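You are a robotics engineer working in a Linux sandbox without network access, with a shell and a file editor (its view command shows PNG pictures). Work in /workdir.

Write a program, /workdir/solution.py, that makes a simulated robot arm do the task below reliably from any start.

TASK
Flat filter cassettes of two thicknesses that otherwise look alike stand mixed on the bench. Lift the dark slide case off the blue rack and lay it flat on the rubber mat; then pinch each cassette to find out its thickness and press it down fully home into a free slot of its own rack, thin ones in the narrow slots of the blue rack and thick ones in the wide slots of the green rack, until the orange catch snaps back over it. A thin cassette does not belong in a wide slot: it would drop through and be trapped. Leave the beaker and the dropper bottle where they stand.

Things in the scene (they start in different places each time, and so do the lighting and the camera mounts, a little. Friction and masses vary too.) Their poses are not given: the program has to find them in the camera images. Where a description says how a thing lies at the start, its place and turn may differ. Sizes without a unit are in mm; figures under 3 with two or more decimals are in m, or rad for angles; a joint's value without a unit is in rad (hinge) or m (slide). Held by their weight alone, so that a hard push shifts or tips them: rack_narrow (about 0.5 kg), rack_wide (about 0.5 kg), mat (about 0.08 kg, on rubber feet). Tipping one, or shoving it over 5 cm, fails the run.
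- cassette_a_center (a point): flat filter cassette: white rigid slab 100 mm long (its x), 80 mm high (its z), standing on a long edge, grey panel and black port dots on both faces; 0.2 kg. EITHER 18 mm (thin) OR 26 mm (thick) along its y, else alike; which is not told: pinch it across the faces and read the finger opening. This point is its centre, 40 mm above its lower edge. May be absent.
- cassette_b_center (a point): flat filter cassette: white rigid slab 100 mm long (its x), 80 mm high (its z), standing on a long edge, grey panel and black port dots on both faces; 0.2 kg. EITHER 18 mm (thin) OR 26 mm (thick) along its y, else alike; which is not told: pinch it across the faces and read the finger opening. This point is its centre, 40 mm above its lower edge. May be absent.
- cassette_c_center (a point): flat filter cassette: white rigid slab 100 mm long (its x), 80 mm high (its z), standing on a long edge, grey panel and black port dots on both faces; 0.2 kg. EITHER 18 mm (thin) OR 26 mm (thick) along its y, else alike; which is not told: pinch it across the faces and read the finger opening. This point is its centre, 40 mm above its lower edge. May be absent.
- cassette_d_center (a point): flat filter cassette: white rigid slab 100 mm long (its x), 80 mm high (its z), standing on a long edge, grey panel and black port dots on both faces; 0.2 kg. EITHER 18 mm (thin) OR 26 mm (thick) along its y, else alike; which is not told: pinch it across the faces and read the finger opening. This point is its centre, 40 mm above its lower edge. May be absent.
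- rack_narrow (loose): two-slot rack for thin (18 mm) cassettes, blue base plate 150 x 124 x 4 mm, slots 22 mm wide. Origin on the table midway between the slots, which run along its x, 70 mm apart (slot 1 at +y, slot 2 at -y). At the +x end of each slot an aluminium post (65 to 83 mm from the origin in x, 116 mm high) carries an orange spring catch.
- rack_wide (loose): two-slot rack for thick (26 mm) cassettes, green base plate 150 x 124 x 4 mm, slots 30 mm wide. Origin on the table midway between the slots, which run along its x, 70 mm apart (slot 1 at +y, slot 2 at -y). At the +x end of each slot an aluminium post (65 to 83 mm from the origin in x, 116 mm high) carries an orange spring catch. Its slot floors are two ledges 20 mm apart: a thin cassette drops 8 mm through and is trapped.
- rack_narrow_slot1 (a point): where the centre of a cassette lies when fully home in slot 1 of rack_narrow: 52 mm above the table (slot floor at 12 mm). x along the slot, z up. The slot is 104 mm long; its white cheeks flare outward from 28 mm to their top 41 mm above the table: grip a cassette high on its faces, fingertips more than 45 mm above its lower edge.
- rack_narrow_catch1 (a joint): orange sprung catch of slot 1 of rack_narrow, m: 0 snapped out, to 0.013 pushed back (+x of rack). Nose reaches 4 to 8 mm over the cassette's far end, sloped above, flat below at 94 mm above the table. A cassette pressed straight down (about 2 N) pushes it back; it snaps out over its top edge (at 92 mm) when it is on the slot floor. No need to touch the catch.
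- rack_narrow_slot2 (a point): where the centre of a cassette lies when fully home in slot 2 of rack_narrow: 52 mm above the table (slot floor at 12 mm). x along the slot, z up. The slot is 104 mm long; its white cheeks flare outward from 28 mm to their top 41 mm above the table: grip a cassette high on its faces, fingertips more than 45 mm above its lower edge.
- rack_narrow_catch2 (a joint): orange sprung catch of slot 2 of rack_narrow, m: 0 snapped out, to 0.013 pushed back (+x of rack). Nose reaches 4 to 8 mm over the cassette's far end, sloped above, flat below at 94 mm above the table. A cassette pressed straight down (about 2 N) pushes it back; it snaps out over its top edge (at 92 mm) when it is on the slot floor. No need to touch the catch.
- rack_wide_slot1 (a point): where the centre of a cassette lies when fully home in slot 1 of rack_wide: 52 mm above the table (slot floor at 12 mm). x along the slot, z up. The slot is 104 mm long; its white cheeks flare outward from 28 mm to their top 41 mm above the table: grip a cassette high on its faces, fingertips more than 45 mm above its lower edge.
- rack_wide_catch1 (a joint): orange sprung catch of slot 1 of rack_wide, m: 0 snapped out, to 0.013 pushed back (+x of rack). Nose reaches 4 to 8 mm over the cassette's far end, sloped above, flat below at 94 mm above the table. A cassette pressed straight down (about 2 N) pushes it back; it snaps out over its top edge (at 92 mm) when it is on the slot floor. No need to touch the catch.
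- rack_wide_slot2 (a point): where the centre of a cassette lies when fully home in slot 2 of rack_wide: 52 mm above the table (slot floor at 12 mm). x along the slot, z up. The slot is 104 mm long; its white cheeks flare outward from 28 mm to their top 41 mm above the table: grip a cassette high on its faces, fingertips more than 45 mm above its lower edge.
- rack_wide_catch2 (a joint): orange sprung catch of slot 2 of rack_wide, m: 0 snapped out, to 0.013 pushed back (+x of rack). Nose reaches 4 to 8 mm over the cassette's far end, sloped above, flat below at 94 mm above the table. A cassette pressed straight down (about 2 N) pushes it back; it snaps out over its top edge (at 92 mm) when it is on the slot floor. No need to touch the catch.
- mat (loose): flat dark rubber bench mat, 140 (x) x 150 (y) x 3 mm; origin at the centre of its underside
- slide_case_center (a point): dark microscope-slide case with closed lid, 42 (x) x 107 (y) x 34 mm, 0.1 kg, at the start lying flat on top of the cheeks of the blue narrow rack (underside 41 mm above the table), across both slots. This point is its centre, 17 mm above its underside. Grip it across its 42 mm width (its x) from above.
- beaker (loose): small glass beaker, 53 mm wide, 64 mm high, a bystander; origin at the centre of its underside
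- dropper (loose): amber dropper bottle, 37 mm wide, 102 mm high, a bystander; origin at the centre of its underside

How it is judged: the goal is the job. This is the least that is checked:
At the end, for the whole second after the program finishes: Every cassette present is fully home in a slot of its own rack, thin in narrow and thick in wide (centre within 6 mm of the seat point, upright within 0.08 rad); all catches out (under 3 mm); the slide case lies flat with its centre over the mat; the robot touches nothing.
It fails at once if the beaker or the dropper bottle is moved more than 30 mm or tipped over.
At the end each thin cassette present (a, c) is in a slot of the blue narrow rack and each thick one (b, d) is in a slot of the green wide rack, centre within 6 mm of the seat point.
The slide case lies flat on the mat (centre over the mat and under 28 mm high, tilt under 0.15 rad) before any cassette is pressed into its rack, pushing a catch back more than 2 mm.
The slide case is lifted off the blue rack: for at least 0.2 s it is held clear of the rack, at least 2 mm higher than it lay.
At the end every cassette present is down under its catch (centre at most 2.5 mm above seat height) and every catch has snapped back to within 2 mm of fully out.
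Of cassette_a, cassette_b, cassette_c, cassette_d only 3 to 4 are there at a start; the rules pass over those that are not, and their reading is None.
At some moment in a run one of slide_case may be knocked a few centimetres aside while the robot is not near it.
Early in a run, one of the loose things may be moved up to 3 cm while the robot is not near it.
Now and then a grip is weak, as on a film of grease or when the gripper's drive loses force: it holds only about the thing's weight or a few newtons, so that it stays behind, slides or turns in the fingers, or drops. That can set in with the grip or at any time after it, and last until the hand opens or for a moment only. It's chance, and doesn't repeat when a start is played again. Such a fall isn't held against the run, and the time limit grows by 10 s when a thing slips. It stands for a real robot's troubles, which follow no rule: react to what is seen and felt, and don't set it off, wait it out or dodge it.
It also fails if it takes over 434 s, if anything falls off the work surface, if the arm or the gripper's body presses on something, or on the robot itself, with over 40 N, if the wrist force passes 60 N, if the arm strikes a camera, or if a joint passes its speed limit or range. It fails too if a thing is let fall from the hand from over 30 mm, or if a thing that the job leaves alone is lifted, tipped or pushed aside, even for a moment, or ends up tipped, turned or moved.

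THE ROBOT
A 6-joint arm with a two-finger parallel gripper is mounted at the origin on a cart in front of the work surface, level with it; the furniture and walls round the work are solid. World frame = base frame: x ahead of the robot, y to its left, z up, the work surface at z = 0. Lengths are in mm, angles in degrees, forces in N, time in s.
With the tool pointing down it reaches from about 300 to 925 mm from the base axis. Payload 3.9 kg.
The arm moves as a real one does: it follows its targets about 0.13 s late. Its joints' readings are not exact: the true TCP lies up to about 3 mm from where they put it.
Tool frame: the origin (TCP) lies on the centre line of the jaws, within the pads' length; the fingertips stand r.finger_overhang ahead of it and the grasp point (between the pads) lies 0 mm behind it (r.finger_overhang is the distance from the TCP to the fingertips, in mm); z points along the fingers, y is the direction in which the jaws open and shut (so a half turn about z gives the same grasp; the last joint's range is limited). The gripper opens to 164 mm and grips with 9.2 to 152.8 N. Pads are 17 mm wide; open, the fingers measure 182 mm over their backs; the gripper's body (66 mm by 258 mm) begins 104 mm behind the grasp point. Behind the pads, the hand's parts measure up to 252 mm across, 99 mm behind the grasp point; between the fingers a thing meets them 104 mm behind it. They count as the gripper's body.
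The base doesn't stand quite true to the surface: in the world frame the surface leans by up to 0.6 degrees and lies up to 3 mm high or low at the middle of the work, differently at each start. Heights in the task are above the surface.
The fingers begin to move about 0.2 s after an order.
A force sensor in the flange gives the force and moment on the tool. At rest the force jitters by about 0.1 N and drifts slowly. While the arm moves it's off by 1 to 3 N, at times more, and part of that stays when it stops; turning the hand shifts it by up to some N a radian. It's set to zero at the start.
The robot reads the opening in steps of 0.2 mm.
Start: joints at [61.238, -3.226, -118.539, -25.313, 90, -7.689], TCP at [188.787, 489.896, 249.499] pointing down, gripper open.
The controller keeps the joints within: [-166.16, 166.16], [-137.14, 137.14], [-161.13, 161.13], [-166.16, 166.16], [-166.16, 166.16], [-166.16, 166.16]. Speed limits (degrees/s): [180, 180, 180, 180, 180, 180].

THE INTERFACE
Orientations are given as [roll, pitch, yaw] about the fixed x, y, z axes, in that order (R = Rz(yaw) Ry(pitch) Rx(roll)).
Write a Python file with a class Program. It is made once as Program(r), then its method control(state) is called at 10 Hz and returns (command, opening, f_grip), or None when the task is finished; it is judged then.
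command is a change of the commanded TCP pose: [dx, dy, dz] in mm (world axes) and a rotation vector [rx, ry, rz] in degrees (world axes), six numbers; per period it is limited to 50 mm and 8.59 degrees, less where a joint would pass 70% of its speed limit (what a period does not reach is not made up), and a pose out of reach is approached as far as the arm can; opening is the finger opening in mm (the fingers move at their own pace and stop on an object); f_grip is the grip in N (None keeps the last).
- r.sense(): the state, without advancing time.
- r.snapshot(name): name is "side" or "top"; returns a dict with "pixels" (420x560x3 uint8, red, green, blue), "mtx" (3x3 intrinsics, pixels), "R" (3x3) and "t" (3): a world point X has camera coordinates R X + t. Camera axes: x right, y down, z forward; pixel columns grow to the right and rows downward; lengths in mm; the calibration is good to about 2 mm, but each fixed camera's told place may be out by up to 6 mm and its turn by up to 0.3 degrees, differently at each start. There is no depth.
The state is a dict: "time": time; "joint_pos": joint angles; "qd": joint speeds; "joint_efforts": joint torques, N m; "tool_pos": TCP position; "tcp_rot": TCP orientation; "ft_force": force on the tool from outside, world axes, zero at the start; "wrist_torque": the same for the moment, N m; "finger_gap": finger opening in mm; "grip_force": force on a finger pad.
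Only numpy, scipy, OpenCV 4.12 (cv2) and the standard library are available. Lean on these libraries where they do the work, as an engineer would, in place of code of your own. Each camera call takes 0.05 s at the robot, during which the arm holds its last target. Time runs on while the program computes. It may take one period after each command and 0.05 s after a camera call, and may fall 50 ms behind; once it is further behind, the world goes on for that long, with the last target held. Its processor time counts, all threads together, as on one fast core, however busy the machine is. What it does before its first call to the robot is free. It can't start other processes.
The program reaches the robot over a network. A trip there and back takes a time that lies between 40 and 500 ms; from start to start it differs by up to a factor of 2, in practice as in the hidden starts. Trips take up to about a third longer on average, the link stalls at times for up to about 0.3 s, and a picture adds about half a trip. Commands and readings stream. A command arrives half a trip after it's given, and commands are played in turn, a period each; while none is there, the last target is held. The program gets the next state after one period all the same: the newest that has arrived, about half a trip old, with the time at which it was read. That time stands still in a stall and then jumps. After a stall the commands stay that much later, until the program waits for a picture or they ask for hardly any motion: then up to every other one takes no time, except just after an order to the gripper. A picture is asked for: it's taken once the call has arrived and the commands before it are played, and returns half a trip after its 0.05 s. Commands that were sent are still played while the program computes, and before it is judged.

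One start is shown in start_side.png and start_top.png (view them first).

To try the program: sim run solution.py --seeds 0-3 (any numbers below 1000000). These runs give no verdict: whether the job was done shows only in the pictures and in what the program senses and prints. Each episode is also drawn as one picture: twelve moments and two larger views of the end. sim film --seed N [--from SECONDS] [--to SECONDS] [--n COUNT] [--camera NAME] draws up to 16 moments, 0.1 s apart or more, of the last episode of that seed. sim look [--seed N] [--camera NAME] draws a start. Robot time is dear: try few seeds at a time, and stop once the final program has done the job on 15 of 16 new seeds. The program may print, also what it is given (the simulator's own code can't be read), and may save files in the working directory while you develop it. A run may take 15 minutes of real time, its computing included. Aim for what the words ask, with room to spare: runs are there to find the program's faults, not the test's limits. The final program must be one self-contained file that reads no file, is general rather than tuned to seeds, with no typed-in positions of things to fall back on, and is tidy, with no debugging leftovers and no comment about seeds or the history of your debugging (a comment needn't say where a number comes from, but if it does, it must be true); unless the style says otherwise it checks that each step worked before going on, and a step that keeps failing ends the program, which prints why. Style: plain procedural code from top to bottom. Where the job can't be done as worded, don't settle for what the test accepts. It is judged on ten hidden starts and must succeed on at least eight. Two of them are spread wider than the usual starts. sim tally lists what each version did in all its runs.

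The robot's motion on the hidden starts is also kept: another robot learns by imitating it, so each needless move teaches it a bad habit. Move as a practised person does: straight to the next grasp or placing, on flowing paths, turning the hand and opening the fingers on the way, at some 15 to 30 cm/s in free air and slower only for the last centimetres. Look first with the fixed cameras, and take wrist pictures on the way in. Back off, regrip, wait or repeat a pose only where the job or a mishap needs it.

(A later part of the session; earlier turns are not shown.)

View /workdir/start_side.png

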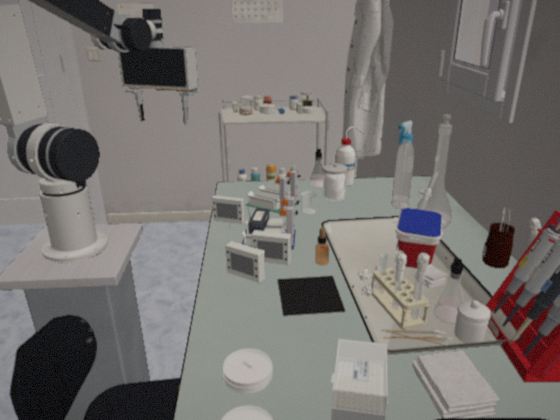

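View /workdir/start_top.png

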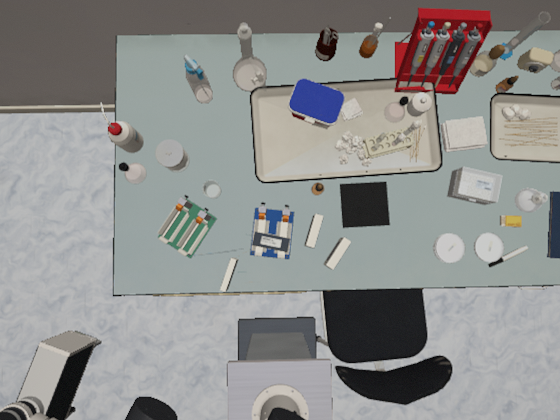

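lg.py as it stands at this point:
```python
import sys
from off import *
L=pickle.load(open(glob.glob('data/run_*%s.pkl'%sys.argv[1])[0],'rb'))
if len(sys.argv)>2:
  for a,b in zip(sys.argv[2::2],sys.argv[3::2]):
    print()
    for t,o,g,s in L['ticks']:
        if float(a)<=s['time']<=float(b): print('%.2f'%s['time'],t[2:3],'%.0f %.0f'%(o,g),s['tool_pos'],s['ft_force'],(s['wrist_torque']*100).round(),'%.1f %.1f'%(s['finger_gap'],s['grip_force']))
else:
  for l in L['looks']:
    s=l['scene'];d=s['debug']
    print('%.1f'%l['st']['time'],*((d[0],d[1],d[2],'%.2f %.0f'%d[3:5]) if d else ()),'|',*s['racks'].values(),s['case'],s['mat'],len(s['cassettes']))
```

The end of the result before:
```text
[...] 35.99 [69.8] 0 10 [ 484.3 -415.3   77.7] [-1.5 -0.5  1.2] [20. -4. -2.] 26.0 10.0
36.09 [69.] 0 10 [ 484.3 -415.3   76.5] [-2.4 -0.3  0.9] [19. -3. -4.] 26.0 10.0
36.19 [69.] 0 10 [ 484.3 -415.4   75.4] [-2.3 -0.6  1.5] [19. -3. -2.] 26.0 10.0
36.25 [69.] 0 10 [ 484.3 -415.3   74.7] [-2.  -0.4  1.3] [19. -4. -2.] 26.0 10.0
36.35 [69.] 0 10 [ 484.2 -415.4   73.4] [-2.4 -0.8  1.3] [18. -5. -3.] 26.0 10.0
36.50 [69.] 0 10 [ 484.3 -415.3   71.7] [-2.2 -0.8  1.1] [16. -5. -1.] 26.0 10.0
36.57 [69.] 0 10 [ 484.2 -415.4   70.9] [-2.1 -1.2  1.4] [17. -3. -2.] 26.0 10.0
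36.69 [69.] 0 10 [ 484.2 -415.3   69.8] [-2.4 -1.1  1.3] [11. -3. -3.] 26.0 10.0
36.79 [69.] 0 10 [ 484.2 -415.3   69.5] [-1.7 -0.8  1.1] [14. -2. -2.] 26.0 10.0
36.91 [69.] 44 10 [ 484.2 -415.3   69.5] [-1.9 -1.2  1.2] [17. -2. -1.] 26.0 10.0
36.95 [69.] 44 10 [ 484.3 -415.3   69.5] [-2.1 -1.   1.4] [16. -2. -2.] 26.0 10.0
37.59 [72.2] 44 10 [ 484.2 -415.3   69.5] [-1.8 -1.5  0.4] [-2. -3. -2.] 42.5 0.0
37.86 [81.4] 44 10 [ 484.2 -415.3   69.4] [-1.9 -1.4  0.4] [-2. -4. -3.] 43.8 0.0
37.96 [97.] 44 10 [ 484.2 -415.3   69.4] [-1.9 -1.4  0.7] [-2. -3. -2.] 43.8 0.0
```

```bash
cd /workdir; python3 lg.py 6930 13 16.2 31.8 33.7 41.3 47.7; sim film --seed 2 --from 31.5 --to 38.5 --n 12 --camera side
```

```text

13.43 [66.] 0 20 [409.2 164.6  66.8] [-0.6 -0.7  4.6] [-32.  22.   0.] 17.8 20.0
13.53 [69.7] 0 20 [409.3 164.6  66.8] [-1.  -0.6  5.6] [-37.  29.   0.] 17.8 20.0
13.62 [78.7] 0 20 [409.3 164.7  66.8] [-0.9 -0.8  6.1] [-38.  31.   0.] 17.8 20.0
13.72 [94.6] 0 20 [409.3 164.7  66.8] [-0.9 -0.9  5.9] [-40.  32.   1.] 17.8 20.0
13.78 [116.7] 0 20 [409.2 164.6  66.8] [-0.7 -0.6  6.2] [-39.  32.   1.] 17.8 20.0
13.86 [143.9] 0 20 [409.3 164.6  66.8] [-0.9 -1.1  6. ] [-39.  32.   1.] 17.8 20.0
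14.02 [168.9] 0 20 [408.6 164.6  66.9] [ 0.1  0.  -2.1] [-1. -3.  1.] 17.8 20.0
14.08 [187.6] 0 20 [407.3 164.2  68.1] [-0.   0.7 -3.6] [-3.  7.  1.] 17.8 20.0
14.18 [200.4] 0 20 [407.3 164.3  75.4] [ 0.4  0.7 -3.4] [-1. -2.  1.] 17.8 20.0
14.32 [210.5] 0 20 [407.6 164.3  94.3] [ 0.9  1.6 -3.5] [-1. -1.  1.] 17.8 20.0
14.43 [218.] 0 20 [408.1 164.4 117.5] [ 0.8  0.3 -3.4] [ 0. -3.  1.] 17.8 20.0
14.53 [222.9] 0 20 [408.7 164.6 145. ] [-0.5  0.5 -2.9] [-1. -2.  1.] 17.8 20.0
14.63 [225.8] 0 20 [408.9 164.7 168.4] [ 0.   0.8 -0.5] [-2. -1.  1.] 17.8 20.0
14.72 [227.4] 0 20 [408.8 165.  183.9] [ 0.9  1.  -1. ] [-3.  1.  2.] 17.8 20.0
14.80 [227.7] 0 20 [409.1 167.1 195.7] [-0.9 -0.9 -1.4] [-18.   5.  -1.] 17.8 20.0
14.85 [227.] 0 20 [409.9 170.4 201.5] [-0.2 -0.8 -1.7] [-22.   7.  -0.] 17.8 20.0
14.95 [225.1] 0 20 [413.2 181.7 211.5] [-1.1 -1.1 -0.8] [-17.   5.  -1.] 17.8 20.0
15.09 [221.7] 0 20 [420.1 205.6 220.8] [-1.5  1.2 -0.9] [-5. -0.  1.] 17.8 20.0
15.19 [216.1] 0 20 [425.4 224.6 224.5] [ 0.2  2.2 -2.2] [-2. -0.  2.] 17.8 20.0
15.33 [208.] 0 20 [433. 252. 227.] [-0.5  2.1 -0.8] [-0. -1.  2.] 17.8 20.0
15.39 [197.3] 0 20 [435.9 263.2 227.1] [-0.9  1.1 -0.9] [-1. -0.  2.] 17.8 20.0
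15.44 [183.7] 0 20 [438.5 272.8 227. ] [-0.4  1.9 -1. ] [-1. -0.  2.] 17.8 20.0
15.63 [168.9] 0 20 [449.  310.  224.1] [-0.9  2.  -1.1] [-2. -1.  3.] 17.8 20.0
15.72 [154.1] 0 20 [454.  327.7 220.7] [-0.1  2.5 -0.6] [ 0. -4.  3.] 17.8 20.0
15.82 [139.3] 0 20 [458.8 344.9 215.3] [-0.7  3.  -0.3] [ 4. -4.  3.] 17.8 20.0
15.93 [124.6] 0 20 [462.6 358.5 207.5] [-0.2  4.  -0.1] [11. -6.  4.] 17.8 20.0
15.97 [114.] 0 20 [463.8 363.2 202.5] [-0.1  4.  -0.8] [20. -7.  5.] 17.8 20.0
16.03 [108.6] 0 20 [465.3 366.9 196.5] [-0.8  3.4 -0.1] [14. -9.  5.] 17.8 20.0

32.19 [66.] 0 20 [ 433.1 -255.5   66.7] [-3.5 -0.4  2.8] [15. 22. -3.] 25.8 20.0
32.27 [69.7] 0 20 [ 433.1 -255.5   66.7] [-3.7 -0.5  3.5] [12. 19. -3.] 25.8 20.0
32.38 [78.5] 0 20 [ 433.1 -255.5   66.7] [-4.  -0.4  4.5] [12. 25. -3.] 25.8 20.0
32.48 [94.] 0 20 [ 433.1 -255.5   66.7] [-4.1 -0.4  5.7] [13. 32. -4.] 25.8 20.0
32.59 [115.7] 0 20 [ 433.1 -255.5   66.7] [-4.4 -0.6  5.8] [14. 32. -2.] 25.8 20.0
32.69 [142.5] 0 20 [ 433.  -255.4   66.7] [-1.5 -1.6 -0.5] [-13. -22.  -3.] 25.8 20.0
32.79 [168.5] 0 20 [ 431.7 -254.4   67.4] [-2.5 -0.9 -3. ] [ 2. -2. -2.] 25.8 20.0
32.83 [188.7] 0 20 [ 431.5 -254.2   68.5] [-3.2 -0.9 -3.5] [ 0. -1. -3.] 25.8 20.0
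32.93 [203.4] 0 20 [ 431.8 -254.5   75.4] [-3.1 -1.4 -4.3] [-0. -5. -3.] 25.8 20.0
32.99 [215.3] 0 20 [ 431.9 -254.6   82.2] [-2.7 -1.4 -4.1] [-1. -7. -3.] 25.8 20.0
33.09 [223.2] 0 20 [ 432.2 -254.8   98.7] [-3.7 -0.6 -4.6] [-0. -5. -4.] 25.8 20.0
33.27 [227.] 0 20 [ 432.8 -255.3  142.2] [-2.7 -1.1 -3.1] [-4. -7. -3.] 25.8 20.0
33.33 [227.6] 0 20 [ 433.  -255.4  157. ] [-2.9 -0.7 -1.6] [-1. -6. -3.] 25.8 20.0
33.48 [225.1] 0 20 [ 433.5 -255.8  188.3] [-2.6  0.2 -1.2] [13. -1. -3.] 25.8 20.0
33.60 [218.8] 0 20 [ 435.9 -262.7  205.4] [-3.3  1.7 -1.4] [28.  6. -3.] 25.8 20.0
33.70 [208.5] 0 20 [ 441.1 -278.   216.9] [-4.3  0.7 -1. ] [18.  2. -5.] 25.8 20.0

41.56 [66.] 0 20 [550.4 -88.6  66.7] [-0.2  0.1  1.8] [ 1. 17.  0.] 17.8 19.9
41.67 [69.7] 0 20 [550.4 -88.6  66.8] [-0.6  0.2  3.1] [ 5. 28. -0.] 17.8 19.9
41.77 [78.7] 0 20 [550.4 -88.6  66.8] [-1.   0.2  3.7] [ 6. 32.  1.] 17.8 19.9
41.88 [94.6] 0 20 [550.4 -88.6  66.7] [-1.1 -0.2  4.3] [ 4. 37. -0.] 17.8 19.9
41.99 [116.8] 0 20 [550.4 -88.7  66.8] [-0.9  0.5  5.5] [ 5. 39.  1.] 17.8 19.9
42.11 [143.9] 0 20 [550.  -88.5  66.8] [-0.1  0.5 -2.2] [ 1. -2.  0.] 17.8 19.9
42.21 [167.9] 0 20 [548.2 -87.9  69.3] [-0.2  0.  -3.7] [3. 7. 0.] 17.8 19.9
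42.29 [185.5] 0 20 [548.7 -88.   75.9] [ 0.3  0.1 -3.1] [-2. -3.  2.] 18.0 19.9
42.40 [196.7] 0 20 [549.  -88.1  90.2] [ 0.6 -0.6 -3.8] [ 0. -1.  0.] 17.8 19.9
42.50 [204.1] 0 20 [549.2 -88.2 109.9] [ 0.4 -0.2 -4. ] [-0. -0.  1.] 18.0 19.9
42.61 [209.9] 0 20 [549.8 -88.3 136.8] [ 0.6 -1.  -3. ] [-1. -3.  0.] 18.0 19.9
42.67 [214.8] 0 20 [550.1 -88.4 151.1] [-0.3 -1.  -0.9] [-2. -2.  1.] 18.0 19.9
42.77 [218.4] 0 20 [550.1 -88.4 171.5] [-0.3  0.2 -1. ] [-5.  1.  0.] 17.8 19.9
42.92 [221.2] 0 20 [549.7 -86.5 192.8] [ 0.7 -1.6 -1.3] [-19.  -3.   1.] 18.0 19.9
43.00 [223.3] 0 20 [548.7 -80.5 200.1] [ 0.3 -2.3 -1.5] [-24.  -4.   1.] 18.0 19.9
43.12 [224.9] 0 20 [546.4 -63.7 207.8] [-0.3 -1.9 -1.9] [-16.   4.   1.] 17.8 19.9
43.22 [226.1] 0 20 [545.  -46.6 213.5] [ 0.2  3.2 -0.7] [44.  1. -4.] 17.8 19.9
43.28 [226.9] 0 20 [544.2 -39.4 215.2] [ 0.3 -3.6 -1.7] [-32.  -6.   1.] 18.0 19.9
43.38 [227.5] 0 20 [541.6 -21.3 217.8] [ 0.6 -1.8 -2.4] [-16.  -3.  -1.] 18.0 19.9
43.51 [227.7] 0 20 [537.8   8.5 221.3] [ 0.1 -1.  -1.1] [-2. -2.  0.] 18.0 19.9
43.62 [227.7] 0 20 [534.1  35.8 223.7] [-0.5 -1.4 -1.4] [ 0. -3. -1.] 18.0 19.9
43.70 [227.4] 0 20 [531.2  56.1 225. ] [-0.5 -1.1 -0.6] [-2. -4. -1.] 18.0 19.9
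43.80 [226.8] 0 20 [527.1  80.6 225.4] [ 0.2 -0.1 -2.4] [-2.  2. -2.] 17.8 19.9
43.80 [225.9] 0 20 [527.1  80.6 225.4] [ 0.2 -0.1 -2.4] [-2.  2. -2.] 17.8 19.9
43.93 [224.6] 0 20 [522.3 114.1 226.9] [ 0.6 -1.9 -2. ] [ 1. -4. -1.] 18.0 19.9
44.08 [222.9] 0 20 [517.4 150.1 227.8] [-0.1 -1.9 -1.8] [ 2. -1. -1.] 17.8 19.9
44.20 [220.7] 0 20 [513.1 181.8 228. ] [-0.9 -1.8 -2. ] [ 2. -2. -2.] 17.8 19.9
44.30 [217.9] 0 20 [509.6 207.2 227.8] [-1.2 -1.  -1.9] [ 1. -3. -3.] 17.8 19.9
44.40 [214.] 0 20 [506.  232.6 227.1] [-2.  -1.4 -2. ] [ 1. -4. -2.] 17.8 20.0
44.51 [209.] 0 20 [502.  260.  226.1] [-1.  -1.5 -1.7] [ 2. -2. -1.] 17.8 20.0
44.56 [203.1] 0 20 [500.3 272.7 225.5] [-2.2 -1.9 -2.3] [ 2. -3. -3.] 17.8 20.0
44.60 [195.6] 0 20 [498.9 283.3 225. ] [-1.4 -1.2 -2.2] [ 1. -3. -3.] 17.8 20.0
44.70 [183.8] 0 20 [495.4 308.6 223.5] [-1.2 -1.2 -2.4] [ 1. -2. -2.] 17.8 20.0
44.85 [169.] 0 20 [490.3 346.6 220.3] [-2.3 -1.4 -1.4] [ 1. -4. -3.] 17.8 20.0
44.95 [154.2] 0 20 [486.9 371.8 217.2] [-2.5 -1.7 -1.4] [ 5. -3. -2.] 17.8 20.0
45.07 [139.3] 0 20 [483.1 399.4 212.3] [-2.3  0.1 -1.9] [18. -0. -3.] 17.8 20.0
45.16 [124.6] 0 20 [480.5 417.2 207.5] [-2.2  0.7 -1.3] [24.  0. -4.] 17.8 20.0
45.26 [114.] 0 20 [478.6 430.4 200.9] [-3.8 -0.7 -0.6] [25.  2. -4.] 17.8 20.0
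45.40 [108.6] 0 20 [478.8 438.  188.2] [-2.3 -0.3 -0.4] [10. -6. -3.] 17.8 20.0
45.49 [104.2] 0 20 [478.7 438.7 175.7] [-3.5 -1.2 -1.3] [ 4. 23. -3.] 17.8 20.0
45.62 [99.8] 0 20 [478.5 438.8 157.3] [-3.8 -1.8 -1.1] [ 6. 34. -3.] 17.8 20.0
45.72 [95.3] 0 20 [478.6 438.8 142.6] [-1.8 -1.4 -1.3] [-2. -4. -3.] 17.8 20.0
45.78 [90.9] 0 10 [478.6 438.8 133. ] [-3.2 -1.3 -2.3] [-0. -5. -3.] 17.8 20.0
45.90 [86.4] 0 10 [478.4 438.6 119. ] [-2.9 -2.  -2.7] [ 1. -3. -3.] 17.8 20.0
46.00 [82.] 0 10 [478.5 438.6 111.8] [-2.1 -1.7 -1.9] [ 1. -3. -2.] 17.8 20.0
46.09 [79.3] 0 10 [478.6 438.7 107. ] [-2.3 -1.2 -1.5] [ 0. -3. -3.] 17.8 20.0
46.17 [78.1] 0 10 [478.7 438.7 103.3] [-0.5 -1.8  0.2] [-16. -48.  -2.] 17.8 20.0
46.27 [76.9] 0 10 [479.3 438.8  99.6] [-0.3 -1.7  1.3] [-14. -54.  -3.] 18.0 10.0
46.38 [75.7] 0 10 [478.7 438.4  93.6] [-1.7 -0.6 -0.9] [  4. -30.  -5.] 18.0 10.0
46.50 [74.5] 0 10 [478.7 438.4  88.3] [-1.  -1.1 -0.8] [  1. -36.  -5.] 18.0 10.0
46.60 [73.4] 0 10 [478.5 438.3  83.8] [-1.5 -1.6 -2.3] [ -7. -33.  -4.] 18.0 10.0
46.70 [72.2] 0 10 [479.7 439.2  82.4] [-5.6 -3.8 16.8] [-79.  85.  -2.] 18.0 10.0
46.80 [72.2] 36 10 [480.4 439.7  81.7] [-4.5 -5.5 18. ] [-124.   50.   -4.] 18.0 10.0
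46.90 [72.2] 36 10 [480.5 439.7  80.6] [-3.3 -6.  18.3] [-135.   38.   -2.] 18.0 10.0
picture: /workdir/pics/part_1_2.png
```

View /workdir/pics/part_1_2.png

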